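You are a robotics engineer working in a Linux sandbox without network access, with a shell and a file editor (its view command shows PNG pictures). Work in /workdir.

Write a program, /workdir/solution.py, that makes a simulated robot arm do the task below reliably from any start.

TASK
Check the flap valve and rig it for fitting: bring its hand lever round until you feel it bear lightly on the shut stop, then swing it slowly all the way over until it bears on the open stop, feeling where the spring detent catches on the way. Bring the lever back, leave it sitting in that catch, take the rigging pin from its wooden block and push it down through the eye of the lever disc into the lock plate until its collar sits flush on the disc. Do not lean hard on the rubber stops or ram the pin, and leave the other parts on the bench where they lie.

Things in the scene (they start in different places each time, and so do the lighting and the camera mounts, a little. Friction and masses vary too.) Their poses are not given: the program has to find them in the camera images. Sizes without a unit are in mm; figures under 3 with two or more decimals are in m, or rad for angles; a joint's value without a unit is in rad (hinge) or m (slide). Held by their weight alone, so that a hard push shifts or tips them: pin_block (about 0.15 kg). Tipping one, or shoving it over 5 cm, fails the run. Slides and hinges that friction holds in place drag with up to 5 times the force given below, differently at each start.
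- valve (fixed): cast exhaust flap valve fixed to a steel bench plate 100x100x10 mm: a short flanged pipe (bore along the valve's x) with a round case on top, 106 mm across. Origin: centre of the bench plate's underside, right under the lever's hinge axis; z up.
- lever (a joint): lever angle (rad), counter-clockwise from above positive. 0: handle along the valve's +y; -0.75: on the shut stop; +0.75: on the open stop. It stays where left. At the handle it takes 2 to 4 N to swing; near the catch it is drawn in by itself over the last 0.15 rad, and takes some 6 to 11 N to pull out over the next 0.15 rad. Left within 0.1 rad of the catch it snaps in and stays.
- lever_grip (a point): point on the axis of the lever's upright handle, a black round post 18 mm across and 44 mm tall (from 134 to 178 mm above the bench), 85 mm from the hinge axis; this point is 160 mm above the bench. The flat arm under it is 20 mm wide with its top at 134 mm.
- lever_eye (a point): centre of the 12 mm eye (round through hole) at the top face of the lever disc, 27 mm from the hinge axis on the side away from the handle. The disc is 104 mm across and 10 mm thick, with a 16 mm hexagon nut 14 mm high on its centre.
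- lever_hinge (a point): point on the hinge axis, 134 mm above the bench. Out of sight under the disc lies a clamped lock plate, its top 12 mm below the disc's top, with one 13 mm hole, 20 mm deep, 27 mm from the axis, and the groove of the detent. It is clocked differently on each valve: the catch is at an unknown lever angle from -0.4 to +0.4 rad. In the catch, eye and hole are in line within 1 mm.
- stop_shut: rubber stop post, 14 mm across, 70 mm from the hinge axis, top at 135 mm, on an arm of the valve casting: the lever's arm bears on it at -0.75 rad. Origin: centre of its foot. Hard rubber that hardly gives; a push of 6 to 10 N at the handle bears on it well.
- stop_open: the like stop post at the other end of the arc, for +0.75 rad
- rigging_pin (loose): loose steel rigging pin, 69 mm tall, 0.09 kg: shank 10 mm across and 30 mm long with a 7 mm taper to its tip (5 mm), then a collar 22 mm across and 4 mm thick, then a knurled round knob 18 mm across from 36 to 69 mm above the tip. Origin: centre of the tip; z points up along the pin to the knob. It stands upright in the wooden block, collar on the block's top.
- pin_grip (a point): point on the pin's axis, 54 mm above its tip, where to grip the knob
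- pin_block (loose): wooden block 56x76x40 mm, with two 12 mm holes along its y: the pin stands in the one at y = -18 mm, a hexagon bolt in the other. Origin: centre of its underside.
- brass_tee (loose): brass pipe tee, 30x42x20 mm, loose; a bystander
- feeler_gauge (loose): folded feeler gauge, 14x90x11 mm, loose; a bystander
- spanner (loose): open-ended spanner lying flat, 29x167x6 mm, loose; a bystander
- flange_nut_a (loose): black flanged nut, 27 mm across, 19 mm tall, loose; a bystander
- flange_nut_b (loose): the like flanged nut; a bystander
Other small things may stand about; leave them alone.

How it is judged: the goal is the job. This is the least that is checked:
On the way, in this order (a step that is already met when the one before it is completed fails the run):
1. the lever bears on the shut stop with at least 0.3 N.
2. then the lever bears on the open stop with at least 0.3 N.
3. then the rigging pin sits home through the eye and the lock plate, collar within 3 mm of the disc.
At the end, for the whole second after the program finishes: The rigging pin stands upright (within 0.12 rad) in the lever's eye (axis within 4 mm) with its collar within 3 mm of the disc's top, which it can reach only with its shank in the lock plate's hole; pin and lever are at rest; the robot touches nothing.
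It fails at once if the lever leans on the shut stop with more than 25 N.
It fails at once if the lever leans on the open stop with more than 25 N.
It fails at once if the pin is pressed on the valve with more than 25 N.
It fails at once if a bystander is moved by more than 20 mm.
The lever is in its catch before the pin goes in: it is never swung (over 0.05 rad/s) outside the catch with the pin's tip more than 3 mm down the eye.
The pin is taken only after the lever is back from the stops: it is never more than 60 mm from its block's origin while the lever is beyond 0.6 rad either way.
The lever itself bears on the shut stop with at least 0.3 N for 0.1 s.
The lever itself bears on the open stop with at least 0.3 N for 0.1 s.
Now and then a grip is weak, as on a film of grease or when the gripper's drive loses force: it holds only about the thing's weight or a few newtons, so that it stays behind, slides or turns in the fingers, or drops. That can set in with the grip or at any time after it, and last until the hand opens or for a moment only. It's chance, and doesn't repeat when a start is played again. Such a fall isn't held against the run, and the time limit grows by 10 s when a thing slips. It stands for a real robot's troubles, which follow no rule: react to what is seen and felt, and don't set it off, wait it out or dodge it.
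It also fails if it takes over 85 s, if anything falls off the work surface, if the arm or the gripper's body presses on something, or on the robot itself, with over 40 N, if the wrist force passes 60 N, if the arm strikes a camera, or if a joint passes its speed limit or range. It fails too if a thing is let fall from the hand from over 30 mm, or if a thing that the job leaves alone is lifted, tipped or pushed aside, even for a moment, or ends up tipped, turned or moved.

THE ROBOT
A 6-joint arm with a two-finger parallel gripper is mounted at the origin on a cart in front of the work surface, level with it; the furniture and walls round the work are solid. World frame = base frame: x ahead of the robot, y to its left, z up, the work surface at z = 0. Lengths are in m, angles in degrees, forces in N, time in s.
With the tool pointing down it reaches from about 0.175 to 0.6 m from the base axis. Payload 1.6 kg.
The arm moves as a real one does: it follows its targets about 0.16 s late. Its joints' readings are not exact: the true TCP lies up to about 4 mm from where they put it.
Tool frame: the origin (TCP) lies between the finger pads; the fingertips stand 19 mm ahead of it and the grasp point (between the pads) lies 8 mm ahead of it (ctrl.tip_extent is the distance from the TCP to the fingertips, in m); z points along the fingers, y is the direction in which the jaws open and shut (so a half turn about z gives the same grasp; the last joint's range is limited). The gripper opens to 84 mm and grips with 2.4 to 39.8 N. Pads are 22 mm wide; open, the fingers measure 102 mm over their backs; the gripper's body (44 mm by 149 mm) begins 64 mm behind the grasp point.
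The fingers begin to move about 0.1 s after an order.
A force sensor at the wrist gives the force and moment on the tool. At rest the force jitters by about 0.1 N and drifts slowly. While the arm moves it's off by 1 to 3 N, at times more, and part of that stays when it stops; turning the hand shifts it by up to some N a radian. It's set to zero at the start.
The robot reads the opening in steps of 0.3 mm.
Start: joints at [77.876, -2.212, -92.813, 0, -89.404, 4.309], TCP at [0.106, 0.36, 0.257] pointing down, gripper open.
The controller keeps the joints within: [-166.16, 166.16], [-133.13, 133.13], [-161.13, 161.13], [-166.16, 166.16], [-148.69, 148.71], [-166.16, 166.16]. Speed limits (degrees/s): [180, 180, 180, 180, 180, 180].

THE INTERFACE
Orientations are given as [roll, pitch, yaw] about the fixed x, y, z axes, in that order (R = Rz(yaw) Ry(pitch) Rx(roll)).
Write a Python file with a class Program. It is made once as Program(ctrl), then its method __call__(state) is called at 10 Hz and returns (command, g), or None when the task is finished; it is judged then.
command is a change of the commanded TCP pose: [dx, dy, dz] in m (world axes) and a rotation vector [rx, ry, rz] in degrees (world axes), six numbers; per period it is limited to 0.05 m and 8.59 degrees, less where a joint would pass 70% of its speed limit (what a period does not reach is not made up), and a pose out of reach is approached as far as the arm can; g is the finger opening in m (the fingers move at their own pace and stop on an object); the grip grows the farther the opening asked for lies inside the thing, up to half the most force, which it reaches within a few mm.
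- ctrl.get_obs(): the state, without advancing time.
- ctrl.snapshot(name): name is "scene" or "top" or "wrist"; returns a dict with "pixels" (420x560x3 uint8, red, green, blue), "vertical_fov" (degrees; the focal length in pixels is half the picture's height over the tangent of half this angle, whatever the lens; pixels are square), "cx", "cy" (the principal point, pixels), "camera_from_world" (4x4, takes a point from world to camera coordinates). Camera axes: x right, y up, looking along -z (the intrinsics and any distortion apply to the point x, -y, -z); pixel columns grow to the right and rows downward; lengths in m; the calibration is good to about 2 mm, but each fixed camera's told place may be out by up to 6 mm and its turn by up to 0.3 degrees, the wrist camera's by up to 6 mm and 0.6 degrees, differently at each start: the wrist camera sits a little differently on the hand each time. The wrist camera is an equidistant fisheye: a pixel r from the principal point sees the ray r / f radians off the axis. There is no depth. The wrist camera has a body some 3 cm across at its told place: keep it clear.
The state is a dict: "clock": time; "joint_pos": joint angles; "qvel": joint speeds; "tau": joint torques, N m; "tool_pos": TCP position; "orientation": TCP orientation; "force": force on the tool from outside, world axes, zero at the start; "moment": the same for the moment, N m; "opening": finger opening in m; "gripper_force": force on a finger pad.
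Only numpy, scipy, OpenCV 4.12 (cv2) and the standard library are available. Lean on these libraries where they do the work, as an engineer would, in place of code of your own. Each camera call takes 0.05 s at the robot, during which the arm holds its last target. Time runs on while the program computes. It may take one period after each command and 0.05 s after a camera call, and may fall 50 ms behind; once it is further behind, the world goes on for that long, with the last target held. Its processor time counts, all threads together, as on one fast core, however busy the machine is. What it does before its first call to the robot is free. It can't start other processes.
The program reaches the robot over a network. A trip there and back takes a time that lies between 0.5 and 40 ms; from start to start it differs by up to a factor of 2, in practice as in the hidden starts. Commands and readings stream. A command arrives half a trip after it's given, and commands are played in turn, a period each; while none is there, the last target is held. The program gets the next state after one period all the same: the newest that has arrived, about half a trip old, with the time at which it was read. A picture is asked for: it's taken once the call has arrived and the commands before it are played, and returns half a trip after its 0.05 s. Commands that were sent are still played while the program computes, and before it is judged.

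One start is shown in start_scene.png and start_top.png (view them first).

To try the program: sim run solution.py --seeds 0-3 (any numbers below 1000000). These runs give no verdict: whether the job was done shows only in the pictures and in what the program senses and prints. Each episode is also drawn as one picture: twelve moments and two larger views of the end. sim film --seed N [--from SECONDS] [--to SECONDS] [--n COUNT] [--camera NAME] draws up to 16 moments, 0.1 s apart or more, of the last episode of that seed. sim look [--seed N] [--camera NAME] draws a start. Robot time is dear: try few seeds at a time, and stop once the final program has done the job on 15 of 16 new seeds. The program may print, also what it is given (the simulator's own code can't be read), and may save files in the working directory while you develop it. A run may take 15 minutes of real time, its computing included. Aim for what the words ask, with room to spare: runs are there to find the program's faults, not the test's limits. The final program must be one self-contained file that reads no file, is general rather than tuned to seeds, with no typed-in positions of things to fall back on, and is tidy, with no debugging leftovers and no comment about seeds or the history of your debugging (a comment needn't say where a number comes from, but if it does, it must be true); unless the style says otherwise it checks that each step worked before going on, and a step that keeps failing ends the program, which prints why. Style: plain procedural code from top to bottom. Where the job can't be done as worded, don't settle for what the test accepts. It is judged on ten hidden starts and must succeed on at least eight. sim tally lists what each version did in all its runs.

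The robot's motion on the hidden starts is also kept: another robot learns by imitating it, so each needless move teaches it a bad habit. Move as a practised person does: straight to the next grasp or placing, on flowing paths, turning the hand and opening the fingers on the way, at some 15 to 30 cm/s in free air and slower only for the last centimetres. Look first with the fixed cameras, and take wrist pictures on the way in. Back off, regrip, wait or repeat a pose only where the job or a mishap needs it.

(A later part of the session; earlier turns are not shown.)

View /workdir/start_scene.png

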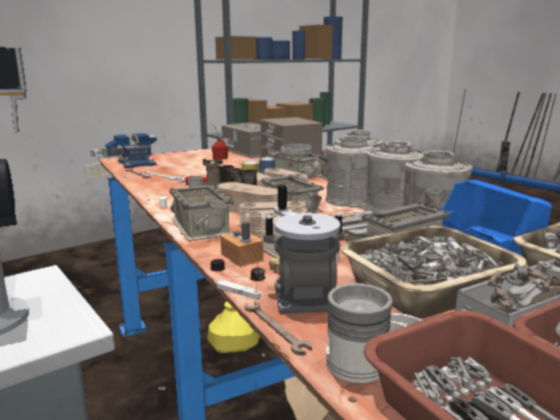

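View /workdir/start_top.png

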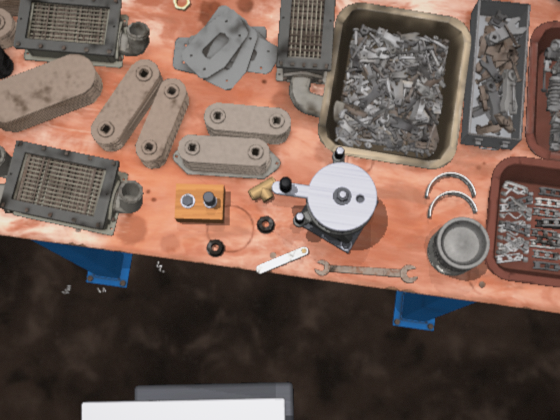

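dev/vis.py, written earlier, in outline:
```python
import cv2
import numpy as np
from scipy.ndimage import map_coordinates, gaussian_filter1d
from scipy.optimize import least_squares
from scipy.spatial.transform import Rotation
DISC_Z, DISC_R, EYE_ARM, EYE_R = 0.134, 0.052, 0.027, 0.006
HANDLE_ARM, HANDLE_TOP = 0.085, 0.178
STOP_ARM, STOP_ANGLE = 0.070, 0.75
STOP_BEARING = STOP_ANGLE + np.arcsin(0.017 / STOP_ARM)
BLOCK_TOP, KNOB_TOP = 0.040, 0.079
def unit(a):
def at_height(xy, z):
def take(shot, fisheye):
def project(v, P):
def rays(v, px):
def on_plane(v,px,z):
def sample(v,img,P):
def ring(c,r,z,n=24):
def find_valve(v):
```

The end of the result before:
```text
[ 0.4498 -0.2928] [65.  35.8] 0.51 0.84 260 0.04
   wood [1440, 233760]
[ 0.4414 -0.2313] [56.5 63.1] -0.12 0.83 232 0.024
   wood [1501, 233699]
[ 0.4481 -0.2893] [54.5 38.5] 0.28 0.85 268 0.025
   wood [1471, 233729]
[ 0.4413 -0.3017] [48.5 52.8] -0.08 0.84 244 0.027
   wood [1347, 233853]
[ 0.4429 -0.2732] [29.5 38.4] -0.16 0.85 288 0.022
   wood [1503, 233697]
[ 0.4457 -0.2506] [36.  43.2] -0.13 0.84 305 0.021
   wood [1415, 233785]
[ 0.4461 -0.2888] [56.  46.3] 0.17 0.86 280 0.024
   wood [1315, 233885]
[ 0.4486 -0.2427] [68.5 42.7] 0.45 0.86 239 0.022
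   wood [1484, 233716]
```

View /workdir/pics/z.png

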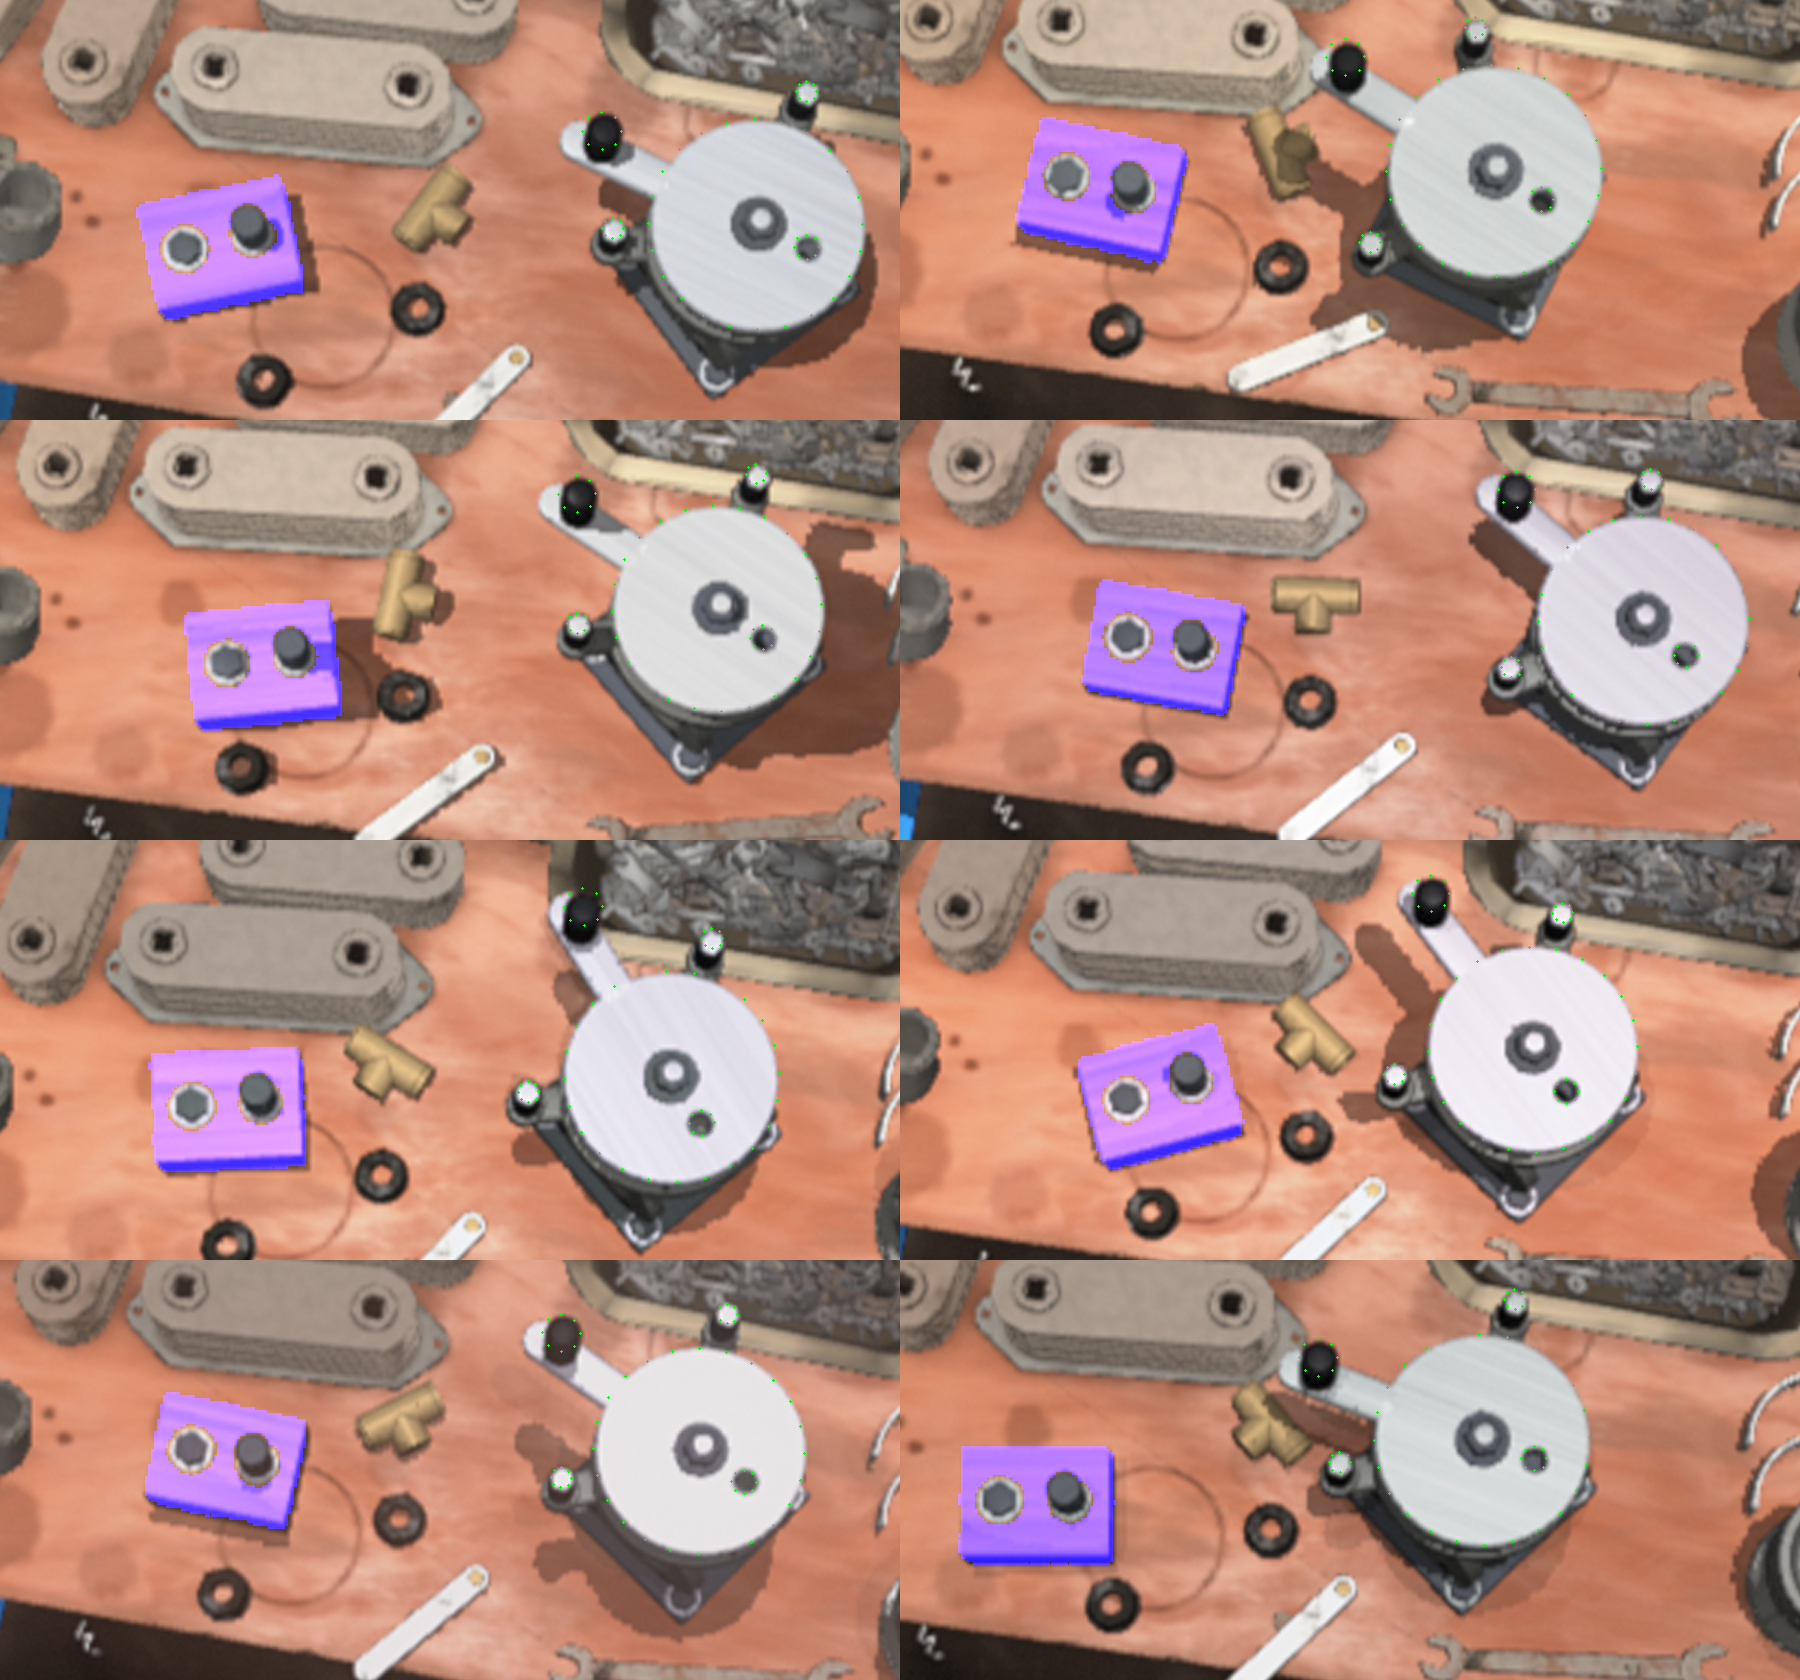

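```bash
cd /workdir; cat >> dev/vis.py <<'E'

def find_pin(v):
    hsv=cv2.cvtColor(cv2.GaussianBlur(v['rgb'],(3,3),0),cv2.COLOR_RGB2HSV)
    wood=cv2.inRange(hsv,(11,130,50),(21,255,255))
    cs,hi=cv2.findContours(wood,cv2.RETR_CCOMP,cv2.CHAIN_APPROX_NONE)
    k=max(range(len(cs)),key=lambda i:cv2.contourArea(cs[i]))
    holes=sorted([c for c,h in zip(cs,hi[0]) if h[3]==k],key=cv2.contourArea)[-2:]
    res=[]
    for c in holes:
        m=cv2.moments(c);px=np.array([m['m10'],m['m01']])/m['m00']
        res.append(px)
    g=v['rgb'].min(2).astype(np.float32)
    sc=[np.percentile(sample(v,g,ring(on_plane(v,p,0.042),0.010,0.042)),25) for p in res]
    return on_plane(v,res[np.argmin(sc)],0.055),sc
E
cat > dev/scout_body.py <<'E'
import pickle
LOG=[];PICS=[]
def job(ctrl):
    st=ctrl.get_obs()
    v=take(ctrl.snapshot('top'),False)
    h,l,m,_,_=find_valve(v);pin,sc=find_pin(v);print(h,l,m,pin,sc)
    cur=np.r_[st['tool_pos'],np.radians(st['orientation'][2])]
    R0=Rotation.from_euler('xyz',st['orientation'],degrees=True)
    def go(t,T,g,snap=()):
        nonlocal cur,st,R0
        a=cur.copy();n=int(T*10)
        for i in range(1,n+1):
            s=i/n;s=s*s*(3-2*s);p=a+(t-a)*s
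            R1=Rotation.from_euler('xyz',[np.pi,0,p[3]])
            c=np.r_[p[:3]-cur[:3],(R1*R0.inv()).as_rotvec(degrees=True)];cur=p;R0=R1
            st=yield c,g
            LOG.append((cur.copy(),st))
            if i in snap: PICS.append((ctrl.snapshot('wrist'),st,ctrl.get_obs()))
    hp=h+0.085*unit(l)
    yield from go(np.r_[hp,0.25,l-np.pi],3.5,0.05,(26,29,32,35))
    yield from go(cur,0.8,0.05,(8,))
    yield from go(np.r_[hp,0.205,l-np.pi],0.8,0.05,(4,))
    yield from go(cur,0.8,0.05,(8,))
    yield from go(np.r_[h+.085*unit(m-.6),0.205,m-.6-np.pi+.2],1.5,0.05)
    yield from go(cur,0.8,0.05,(8,))
    yield from go(np.r_[h+.085*unit(m+.6),0.205,m+.6-np.pi],1.5,0.05)
    yield from go(cur,0.8,0.05,(8,))
    yield from go(np.r_[pin,0.19,m-np.pi],1.5,0.05,(15,))
    yield from go(np.r_[pin,0.14,m-np.pi],0.8,0.05)
    yield from go(cur,0.8,0.05,(8,))
    yield from go(np.r_[pin,0.105,m-np.pi],0.8,0.05)
    yield from go(cur,0.8,0.05,(8,))
    pickle.dump((LOG,PICS,(h,l,m,pin)),open('/workdir/data/scout.pkl','wb'))
class Program:
    def __init__(s,ctrl): s.j=job(ctrl);s.first=True
    def __call__(s,st):
        try:
            if s.first: s.first=False;return next(s.j)
            return s.j.send(st)
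        except StopIteration: return None
E
cat dev/vis.py dev/scout_body.py > dev/scout.py; sim run dev/scout.py --seeds 0
cat > dev/t2.py <<'E'
import pickle,numpy as np,cv2
np.set_printoptions(precision=2,suppress=True,linewidth=200)
L,P,_=pickle.load(open('data/scout.pkl','rb'))
for c,s in L[::2]: print(round(s['clock'],3),c[:3]*1000,(s['tool_pos']-c[:3])*1000,s['orientation'],s['force'],s['joint_pos'][[0,5]],round(s['opening'],4))
im=[p[0]['pixels'][:,:,::-1] for p in P]
print(len(im),[(p[1]['clock'],p[2]['clock']) for p in P])
cv2.imwrite('pics/z.png',np.vstack([np.hstack(im[i:i+3]) for i in (0,3,6,9)]))
E
python3 dev/t2.py
```

View /workdir/pics/z.png

```text
seed 0: ran (17.33 s)
  peaks (forces smoothed over 0.04 s; joint_speed as a share of its limit): {'wrist_N': 1.33, 'joint_speed': 0.32}
  printed:
    [ 0.44984601 -0.29279616] 1.1344640137963142 0.6244640137963144 [ 0.46086823 -0.04148685] [np.float32(88.17776), np.float32(180.76346)]
seed 0 drawn, picture: /workdir/pics/film_9_0.png
1 run
0.158 [105.82 358.09 254.84] [-0.91  1.44  0.04] [-179.78    0.52   73.52] [-0.3   0.01 -0.17] [77.85  4.33] 0.0844
0.358 [112.82 347.52 254.75] [-5.51 11.72  3.11] [179.97  -0.68  72.48] [-0.26  0.9   0.2 ] [77.75  5.27] 0.0684
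0.558 [126.01 327.61 254.59] [-10.    17.39   3.11] [179.87  -0.71  68.3 ] [-0.59  0.9  -0.46] [76.03  7.73] 0.051
0.758 [144.52 299.65 254.35] [-13.24  23.09   3.32] [179.86  -0.7   61.13] [-0.85 -0.73  0.88] [72.73 11.61] 0.0499
0.958 [167.51 264.93 254.06] [-16.37  28.57   3.56] [179.88  -0.72  51.52] [ 0.22 -0.87  0.01] [67.92 16.4 ] 0.0499
1.158 [194.12 224.73 253.72] [-18.85  33.08   3.72] [179.9   -0.73  39.81] [ 2.11 -0.62 -0.08] [61.3  21.49] 0.0499
1.358 [223.51 180.35 253.34] [-20.68  36.61   3.8 ] [179.93  -0.74  26.38] [ 2.26  0.16 -0.9 ] [52.75 26.36] 0.0499
1.558 [254.81 133.07 252.94] [-22.03  39.1    3.83] [179.93  -0.72  11.67] [ 1.96 -1.87  0.28] [42.49 30.81] 0.0499
1.758 [287.18  84.18 252.53] [-25.33  39.08   3.17] [179.82  -0.55  -3.92] [ 2.83 -3.17 -0.71] [31.25 35.16] 0.0499
1.958 [319.76  34.97 252.12] [-27.81  39.45   2.41] [179.6   -0.26 -19.94] [ 3.81 -5.59 -0.17] [20.11 40.05] 0.0499
2.158 [351.71 -13.28 251.71] [-27.67  39.61   2.75] [179.56  -0.28 -35.99] [ 1.66 -5.36 -0.44] [10.06 46.05] 0.0499
2.358 [382.16 -59.27 251.32] [-26.71  38.47   3.08] [179.52  -0.3  -51.68] [ 1.38 -5.95 -0.28] [ 1.61 53.3 ] 0.0499
2.558 [ 410.26 -101.72  250.96] [-24.88  36.08   3.33] [179.49  -0.33 -66.6 ] [ 0.89 -7.02  0.63] [-5.15 61.46] 0.0499
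2.825 [ 435.17 -139.34  250.64] [-18.09  20.82   3.26] [179.61  -0.58 -83.11] [-0.59 -8.78  0.38] [-11.7   71.42] 0.0499
3.025 [ 456.03 -170.84  250.38] [-18.22  26.39   3.57] [179.53  -0.51 -92.52] [-0.66 -8.3   1.4 ] [-14.4   78.13] 0.0499
3.292 [ 471.98 -194.94  250.18] [-14.07  18.04   3.45] [ 179.53   -0.56 -102.91] [-1.06 -7.52 -0.35] [-17.49  85.41] 0.0499
3.558 [ 482.18 -210.34  250.05] [-8.01  6.95  3.31] [ 179.79   -0.6  -110.82] [-1.56 -8.06 -0.31] [-19.76  91.03] 0.0499
3.758 [ 485.77 -215.76  250.  ] [-3.1   3.99  2.95] [ 179.73   -0.57 -113.74] [-1.68 -7.4   0.22] [-20.33  93.37] 0.0499
4.025 [ 485.77 -215.76  250.  ] [0.96 0.   2.64] [ 179.83   -0.54 -114.95] [-2.14 -7.01 -0.  ] [-20.6   94.32] 0.0499
4.225 [ 485.77 -215.76  250.  ] [ 1.13 -0.05  2.64] [ 179.8    -0.53 -114.99] [-2.   -7.34  0.04] [-20.6   94.35] 0.0499
4.425 [ 485.77 -215.76  250.  ] [1.14 0.01 2.63] [ 179.79   -0.52 -114.98] [-2.1  -7.1  -0.01] [-20.6   94.35] 0.0499
4.625 [ 485.77 -215.76  250.  ] [ 1.12 -0.01  2.62] [ 179.78   -0.53 -114.99] [-2.15 -7.34 -0.09] [-20.6   94.35] 0.0499
4.883 [ 485.77 -215.76  242.97] [ 1.44 -0.1   9.65] [ 179.85   -0.52 -114.98] [-2.14 -7.26  0.06] [-20.6   94.35] 0.0499
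5.083 [ 485.77 -215.76  227.5 ] [ 2.04 -0.41 15.26] [ 179.89   -0.52 -114.98] [-2.   -7.42 -0.14] [-20.6   94.35] 0.0499
5.35 [ 485.77 -215.76  212.03] [ 1.35 -0.12 12.69] [ 179.67   -0.54 -114.95] [-1.84 -7.09  0.64] [-20.6   94.35] 0.0499
5.55 [ 485.77 -215.76  205.  ] [1.12 0.02 7.45] [ 179.68   -0.53 -114.95] [-1.94 -7.19  0.59] [-20.6   94.38] 0.0499
5.75 [ 485.77 -215.76  205.  ] [ 1.11 -0.02  2.91] [ 179.72   -0.53 -114.96] [-1.86 -7.46  0.03] [-20.6   94.39] 0.0499
5.95 [ 485.77 -215.76  205.  ] [ 1.14 -0.02  2.31] [ 179.74   -0.53 -114.97] [-1.78 -7.3   0.08] [-20.6  94.4] 0.0499
6.15 [ 485.77 -215.76  205.  ] [ 1.13 -0.01  2.22] [ 179.73   -0.53 -114.97] [-1.78 -7.31 -0.01] [-20.6  94.4] 0.0499
6.35 [ 485.77 -215.76  205.  ] [ 1.11 -0.02  2.2 ] [ 179.73   -0.53 -114.97] [-1.94 -7.14  0.27] [-20.6  94.4] 0.0499
6.617 [ 488.15 -219.4   205.  ] [-1.28  3.62  2.2 ] [ 179.74   -0.53 -115.48] [-2.06 -6.98  0.13] [-20.6   94.91] 0.0499
6.817 [ 494.37 -228.91  205.  ] [-4.05 11.04  3.51] [ 179.72   -0.55 -118.8 ] [-2.08 -7.3  -0.17] [-20.68  98.14] 0.0499
7.017 [ 503.03 -242.14  205.  ] [-4.86 16.61  3.55] [ 179.7    -0.54 -125.6 ] [-2.78 -6.66  0.3 ] [-21.17 104.45] 0.0499
7.217 [ 512.74 -256.98  205.  ] [-5.69 17.73  3.6 ] [ 179.71   -0.57 -134.98] [-3.55 -6.07 -0.11] [-22.17 112.81] 0.0499
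7.417 [ 522.1  -271.28  205.  ] [-5.3  17.43  3.61] [ 179.71   -0.59 -145.13] [-4.42 -5.77  0.22] [-23.19 121.94] 0.0499
7.617 [ 529.72 -282.92  205.  ] [-3.82 15.45  3.58] [ 179.72   -0.6  -154.6 ] [-4.15 -5.6  -0.23] [-24.09 130.5 ] 0.0499
7.817 [ 534.2  -289.76  205.  ] [-1.3  11.75  3.5 ] [ 179.73   -0.61 -161.91] [-4.04 -4.67 -0.13] [-24.76 137.13] 0.0499
8.017 [ 534.82 -290.72  205.  ] [1.76 6.56 3.4 ] [ 179.76   -0.56 -165.72] [-4.38 -5.21  0.08] [-25.16 140.54] 0.0499
8.217 [ 534.82 -290.72  205.  ] [1.64 2.34 2.96] [ 179.77   -0.54 -166.8 ] [-4.6  -4.82  0.24] [-25.53 141.25] 0.0499
8.417 [ 534.82 -290.72  205.  ] [1.21 0.61 2.7 ] [ 179.77   -0.54 -167.04] [-4.36 -4.79  0.1 ] [-25.7  141.33] 0.0499
8.617 [ 534.82 -290.72  205.  ] [1.11 0.16 2.62] [ 179.77   -0.53 -167.09] [-4.5  -5.1   0.11] [-25.74 141.33] 0.0499
8.875 [ 534.11 -289.72  205.  ] [ 1.83 -0.89  2.62] [ 179.77   -0.53 -167.1 ] [-4.35 -5.01 -0.16] [-25.75 141.33] 0.0499
9.075 [ 528.98 -282.62  205.  ] [ 6.52 -7.77 -0.3 ] [ 179.8    -0.46 -165.21] [-3.58 -5.58  0.04] [-25.75 139.45] 0.0499
9.275 [ 520.27 -270.53  205.  ] [  7.56 -14.7   -0.24] [ 179.74   -0.47 -159.57] [-3.94 -5.44  0.36] [-25.62 133.94] 0.0499
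9.475 [ 509.56 -255.67  205.  ] [  8.53 -18.75   0.11] [ 179.74   -0.41 -150.58] [-3.71 -6.41  0.54] [-25.07 125.51] 0.0499
9.675 [ 498.45 -240.25  205.  ] [  9.42 -18.79   0.51] [ 179.77   -0.38 -139.48] [-2.76 -7.14  0.71] [-24.07 115.41] 0.0499
9.875 [ 488.54 -226.5   205.  ] [  8.82 -17.34   0.84] [ 179.81   -0.38 -128.27] [-3.11 -6.67  0.11] [-23.04 105.24] 0.0499
10.075 [ 481.43 -216.63  205.  ] [  6.85 -14.19   1.07] [ 179.84   -0.38 -118.68] [-2.37 -6.57 -0.02] [-22.12  96.57] 0.0499
10.275 [ 478.7  -212.84  205.  ] [ 3.14 -9.15  1.23] [ 179.77   -0.39 -112.4 ] [-2.28 -7.71  0.14] [-21.49  90.94] 0.0499
10.475 [ 478.7  -212.84  205.  ] [ 0.86 -3.99  1.73] [ 179.72   -0.46 -110.3 ] [-1.46 -7.49  0.21] [-21.01  89.31] 0.0499
10.675 [ 478.7  -212.84  205.  ] [ 1.08 -0.99  2.36] [ 179.77   -0.5  -109.84] [-1.6  -7.5   0.34] [-20.68  89.19] 0.0499
10.875 [ 478.7  -212.84  205.  ] [1.26 0.08 2.58] [ 179.78   -0.52 -109.71] [-1.62 -7.46  0.13] [-20.55  89.19] 0.0499
11.075 [ 478.7  -212.84  205.  ] [1.26 0.28 2.63] [ 179.78   -0.53 -109.69] [-1.84 -7.36 -0.1 ] [-20.53  89.19] 0.0499
11.342 [ 477.83 -204.52  204.27] [ 1.76 -6.66  3.16] [ 179.78   -0.54 -110.18] [-1.81 -7.58 -0.19] [-20.39  89.82] 0.0499
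11.542 [ 475.57 -182.79  202.37] [  2.84 -16.47   4.08] [ 179.78   -0.56 -112.58] [-1.77 -8.26 -0.69] [-19.2   93.42] 0.0499
11.742 [ 472.42 -152.53  199.72] [  3.72 -23.42   4.88] [ 179.8    -0.58 -117.25] [-1.67 -8.8   0.15] [-16.8  100.49] 0.0499
11.942 [ 468.89 -118.61  196.75] [  4.17 -26.69   5.35] [ 179.85   -0.62 -123.51] [-1.65 -7.42 -0.12] [-13.51 110.06] 0.0499
12.142 [465.49 -85.91 193.89] [  4.19 -25.93   5.41] [ 179.88   -0.61 -130.4 ] [-2.38 -7.1  -0.43] [ -9.78 120.68] 0.0499
12.342 [462.72 -59.31 191.56] [  3.71 -21.17   5.07] [ 179.9    -0.59 -136.83] [-3.06 -6.12  0.12] [ -6.15 130.73] 0.0499
12.542 [461.1  -43.67 190.19] [  3.01 -10.14   4.36] [ 179.91   -0.57 -141.31] [-3.42 -5.75  0.29] [ -2.97 138.38] 0.0499
12.8 [460.87 -41.49 187.85] [1.65 1.07 5.23] [ 179.88   -0.53 -143.84] [-3.63 -6.12  0.27] [ -1.37 142.51] 0.0499
13.0 [460.87 -41.49 174.18] [ 1.5   1.42 14.11] [ 179.92   -0.4  -144.09] [-3.42 -6.53  0.23] [ -1.36 142.76] 0.0499
13.2 [460.87 -41.49 155.82] [ 1.52  1.46 19.44] [-180.     -0.27 -144.09] [-3.67 -6.14  0.56] [ -1.37 142.76] 0.0499
13.4 [460.87 -41.49 142.15] [ 1.29  1.55 14.21] [ 179.83   -0.44 -144.1 ] [-3.43 -5.95 -0.13] [ -1.38 142.76] 0.0499
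13.6 [460.87 -41.49 140.  ] [1.12 0.52 5.19] [ 179.77   -0.53 -144.18] [-3.71 -6.26 -0.3 ] [ -1.5  142.72] 0.0499
13.8 [460.87 -41.49 140.  ] [1.25 0.2  3.03] [ 179.79   -0.51 -144.19] [-3.74 -6.37  0.18] [ -1.54 142.69] 0.0499
14.0 [460.87 -41.49 140.  ] [1.24 0.16 2.73] [ 179.78   -0.52 -144.18] [-3.47 -6.05  0.18] [ -1.54 142.68] 0.0499
14.2 [460.87 -41.49 140.  ] [1.2  0.16 2.65] [ 179.78   -0.52 -144.18] [-3.45 -6.04  0.1 ] [ -1.54 142.67] 0.0499
14.467 [460.87 -41.49 138.5 ] [1.2  0.15 4.03] [ 179.78   -0.52 -144.17] [-3.54 -6.23  0.33] [ -1.54 142.67] 0.0499
14.667 [460.87 -41.49 128.93] [1.29 0.15 9.75] [ 179.79   -0.51 -144.17] [-3.6  -6.34  0.44] [ -1.54 142.67] 0.0499
14.867 [460.87 -41.49 116.07] [ 1.2   0.16 12.27] [ 179.77   -0.53 -144.17] [-3.92 -6.32 -0.41] [ -1.54 142.67] 0.0499
15.067 [460.87 -41.49 106.5 ] [1.11 0.17 9.93] [ 179.76   -0.55 -144.16] [-3.79 -5.97  0.28] [ -1.54 142.67] 0.0499
15.267 [460.87 -41.49 105.  ] [1.09 0.17 4.2 ] [ 179.76   -0.54 -144.16] [-3.5  -6.25  0.  ] [ -1.54 142.67] 0.0499
15.467 [460.87 -41.49 105.  ] [1.23 0.17 2.86] [ 179.78   -0.52 -144.16] [-3.54 -6.31  0.01] [ -1.54 142.67] 0.0499
15.667 [460.87 -41.49 105.  ] [1.22 0.17 2.69] [ 179.78   -0.52 -144.16] [-3.62 -6.28 -0.03] [ -1.54 142.67] 0.0499
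15.867 [460.87 -41.49 105.  ] [1.2  0.17 2.65] [ 179.77   -0.52 -144.16] [-3.63 -6.09  0.12] [ -1.54 142.67] 0.0499
12 [(2.6583, 2.725), (3.025, 3.0917), (3.3917, 3.4583), (3.7583, 3.825), (4.625, 4.6833), (5.0833, 5.15), (6.35, 6.4167), (8.7167, 8.775), (11.075, 11.1417), (12.6417, 12.7), (14.3, 14.3667), (15.9667, 16.0333)]
```

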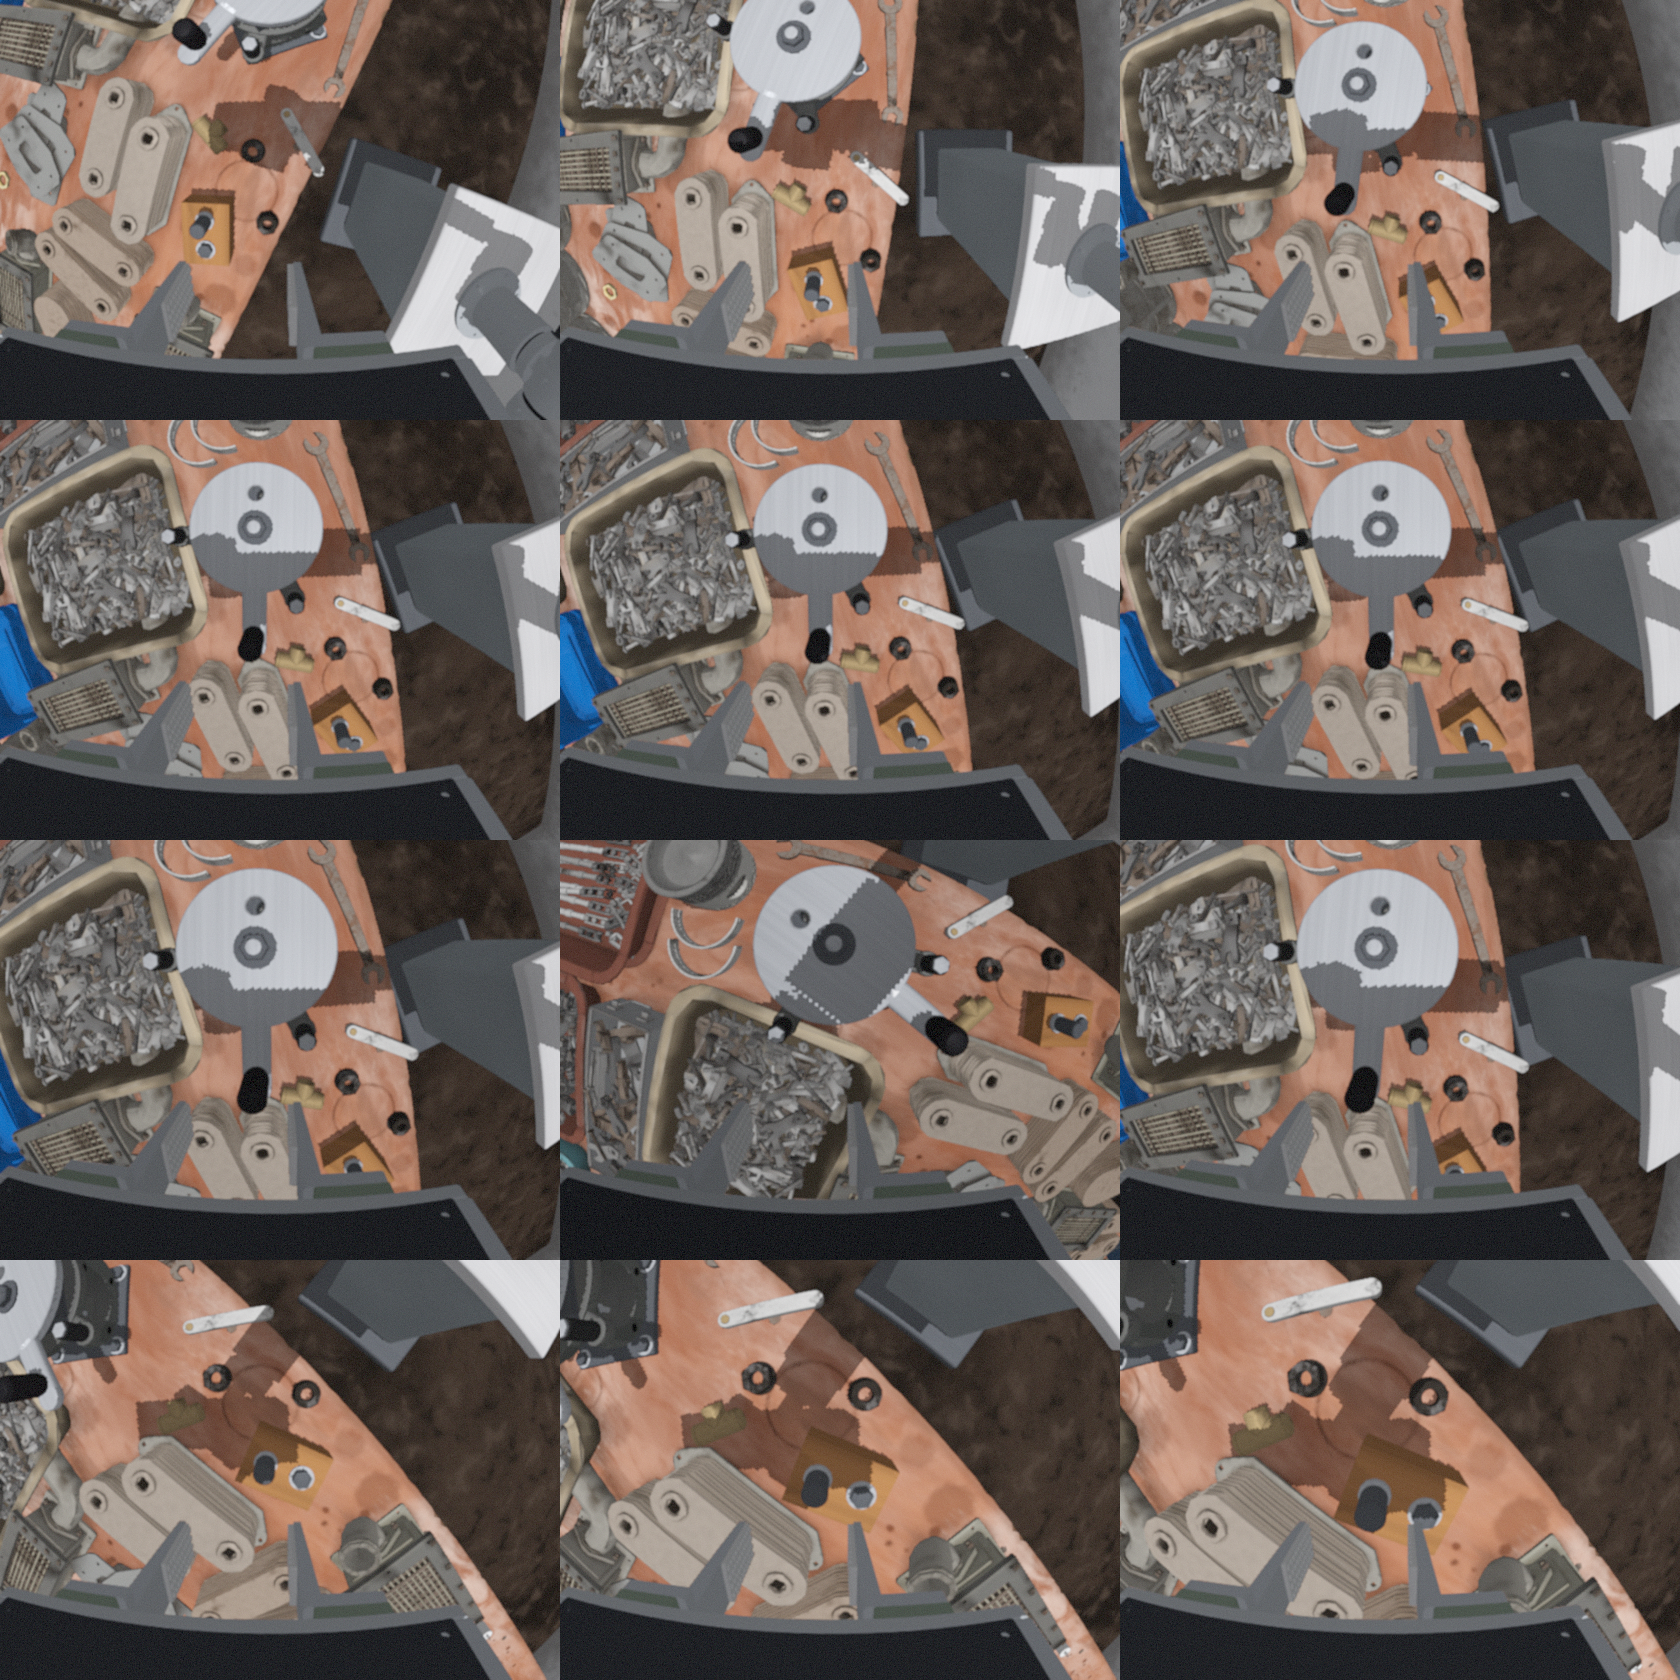

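```bash
cd /workdir; cat >> dev/vis.py <<'E'

def colours(v,P):
    px=project(v,P).astype(np.float32)
    flat=px.reshape(-1,px.shape[-2],2)
    return cv2.remap(v['log'],flat,None,cv2.INTER_LINEAR,borderMode=cv2.BORDER_REPLICATE).reshape(px.shape[:-1]+(3,))
def grid(c,reach,step):
    s=np.arange(-reach,reach+step/2,step)
    return c+np.stack(np.meshgrid(s,s),-1).reshape(-1,2)
def coarse(v,cands,r,z,w):
    e=np.linalg.norm(colours(v,ring(cands,r-w,z,36))-colours(v,ring(cands,r+w,z,36)),axis=-1)
    return cands[np.argmax(np.minimum(e,0.35).mean(-1))]
def fit_circle(v,c,r,z,reach,n=90):
    u=unit(np.arange(n)*2*np.pi/n)
    for reach in (reach,reach/2):
        s=r+np.linspace(-reach,reach,41)
        col=np.exp(colours(v,at_height(c+u[:,None]*s[:,None],z)))
        g=np.linalg.norm(gaussian_filter1d(col,0.0005/(s[1]-s[0]),axis=1,order=1,mode='nearest'),axis=-1)
        pts=c+u*s[g.argmax(1),None]
        f=least_squares(lambda p:(np.linalg.norm(pts-p[:2],axis=1)-p[2])*1e3,np.r_[c,r],loss='cauchy',f_scale=0.3,x_scale=1e-3)
        c,r=f.x[:2],f.x[2]
    return c,r,np.mean(abs(f.fun)<0.5)
E
cat > dev/t3.py <<'E'
import pickle,sys,time
sys.path.insert(0,'dev')
from vis import *
np.set_printoptions(precision=2,suppress=True,linewidth=200)
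L,P,(h,l,m,pin)=pickle.load(open('data/scout.pkl','rb'))
for p in P[1:9]:
    t=time.time()
    v=take(p[0],True);v['log']=np.log(v['rgb'].astype(np.float32)+10)
    c=coarse(v,grid(h,0.022,0.002),DISC_R,DISC_Z,0.003)
    c,r,q=fit_circle(v,c,DISC_R,DISC_Z,0.004)
    o=v['pose'][:3,3];C=o+(np.r_[c,DISC_Z]-o)*DISC_R/r
    e=coarse(v,c-EYE_ARM*r/DISC_R*unit(l+np.arange(-.3,.3,.02)),EYE_R,DISC_Z,0.0012)
    e,re,qe=fit_circle(v,e,EYE_R,DISC_Z,0.002,36)
    print(C*1e3,round(q,2),np.array([re*1e3,qe,np.linalg.norm(c-e)*DISC_R/r*1e3,np.degrees(np.arctan2(*(c-e)[::-1]))]),round(time.time()-t,3), o*1e3)
E
python3 dev/t3.py
```

```text
[ 443.19 -289.36  131.78] 0.67 [ 5.88  1.   26.84 64.81] 0.033 [ 411.24 -222.25  386.17]
[ 444.04 -289.01  131.96] 0.86 [ 5.95  1.   27.04 65.02] 0.017 [ 421.79 -254.79  385.88]
[ 444.47 -288.82  132.3 ] 0.9 [ 5.99  1.   27.02 64.93] 0.017 [ 429.8  -273.37  385.14]
[ 444.53 -288.88  132.29] 0.89 [ 5.97  1.   26.95 64.76] 0.018 [ 432.37 -276.02  384.77]
[ 444.49 -288.87  132.28] 0.9 [ 5.99  1.   27.02 64.81] 0.019 [ 433.09 -276.32  374.21]
[ 444.26 -288.78  132.27] 0.91 [ 6.03  1.   27.01 64.92] 0.016 [ 432.49 -276.07  339.37]
[ 447.44 -290.75  132.43] 0.93 [ 6.05  1.   26.97 64.63] 0.017 [ 454.93 -284.6   339.77]
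[ 443.88 -288.74  132.18] 0.92 [ 6.04  1.   27.07 64.9 ] 0.017 [ 431.26 -277.58  339.77]
```

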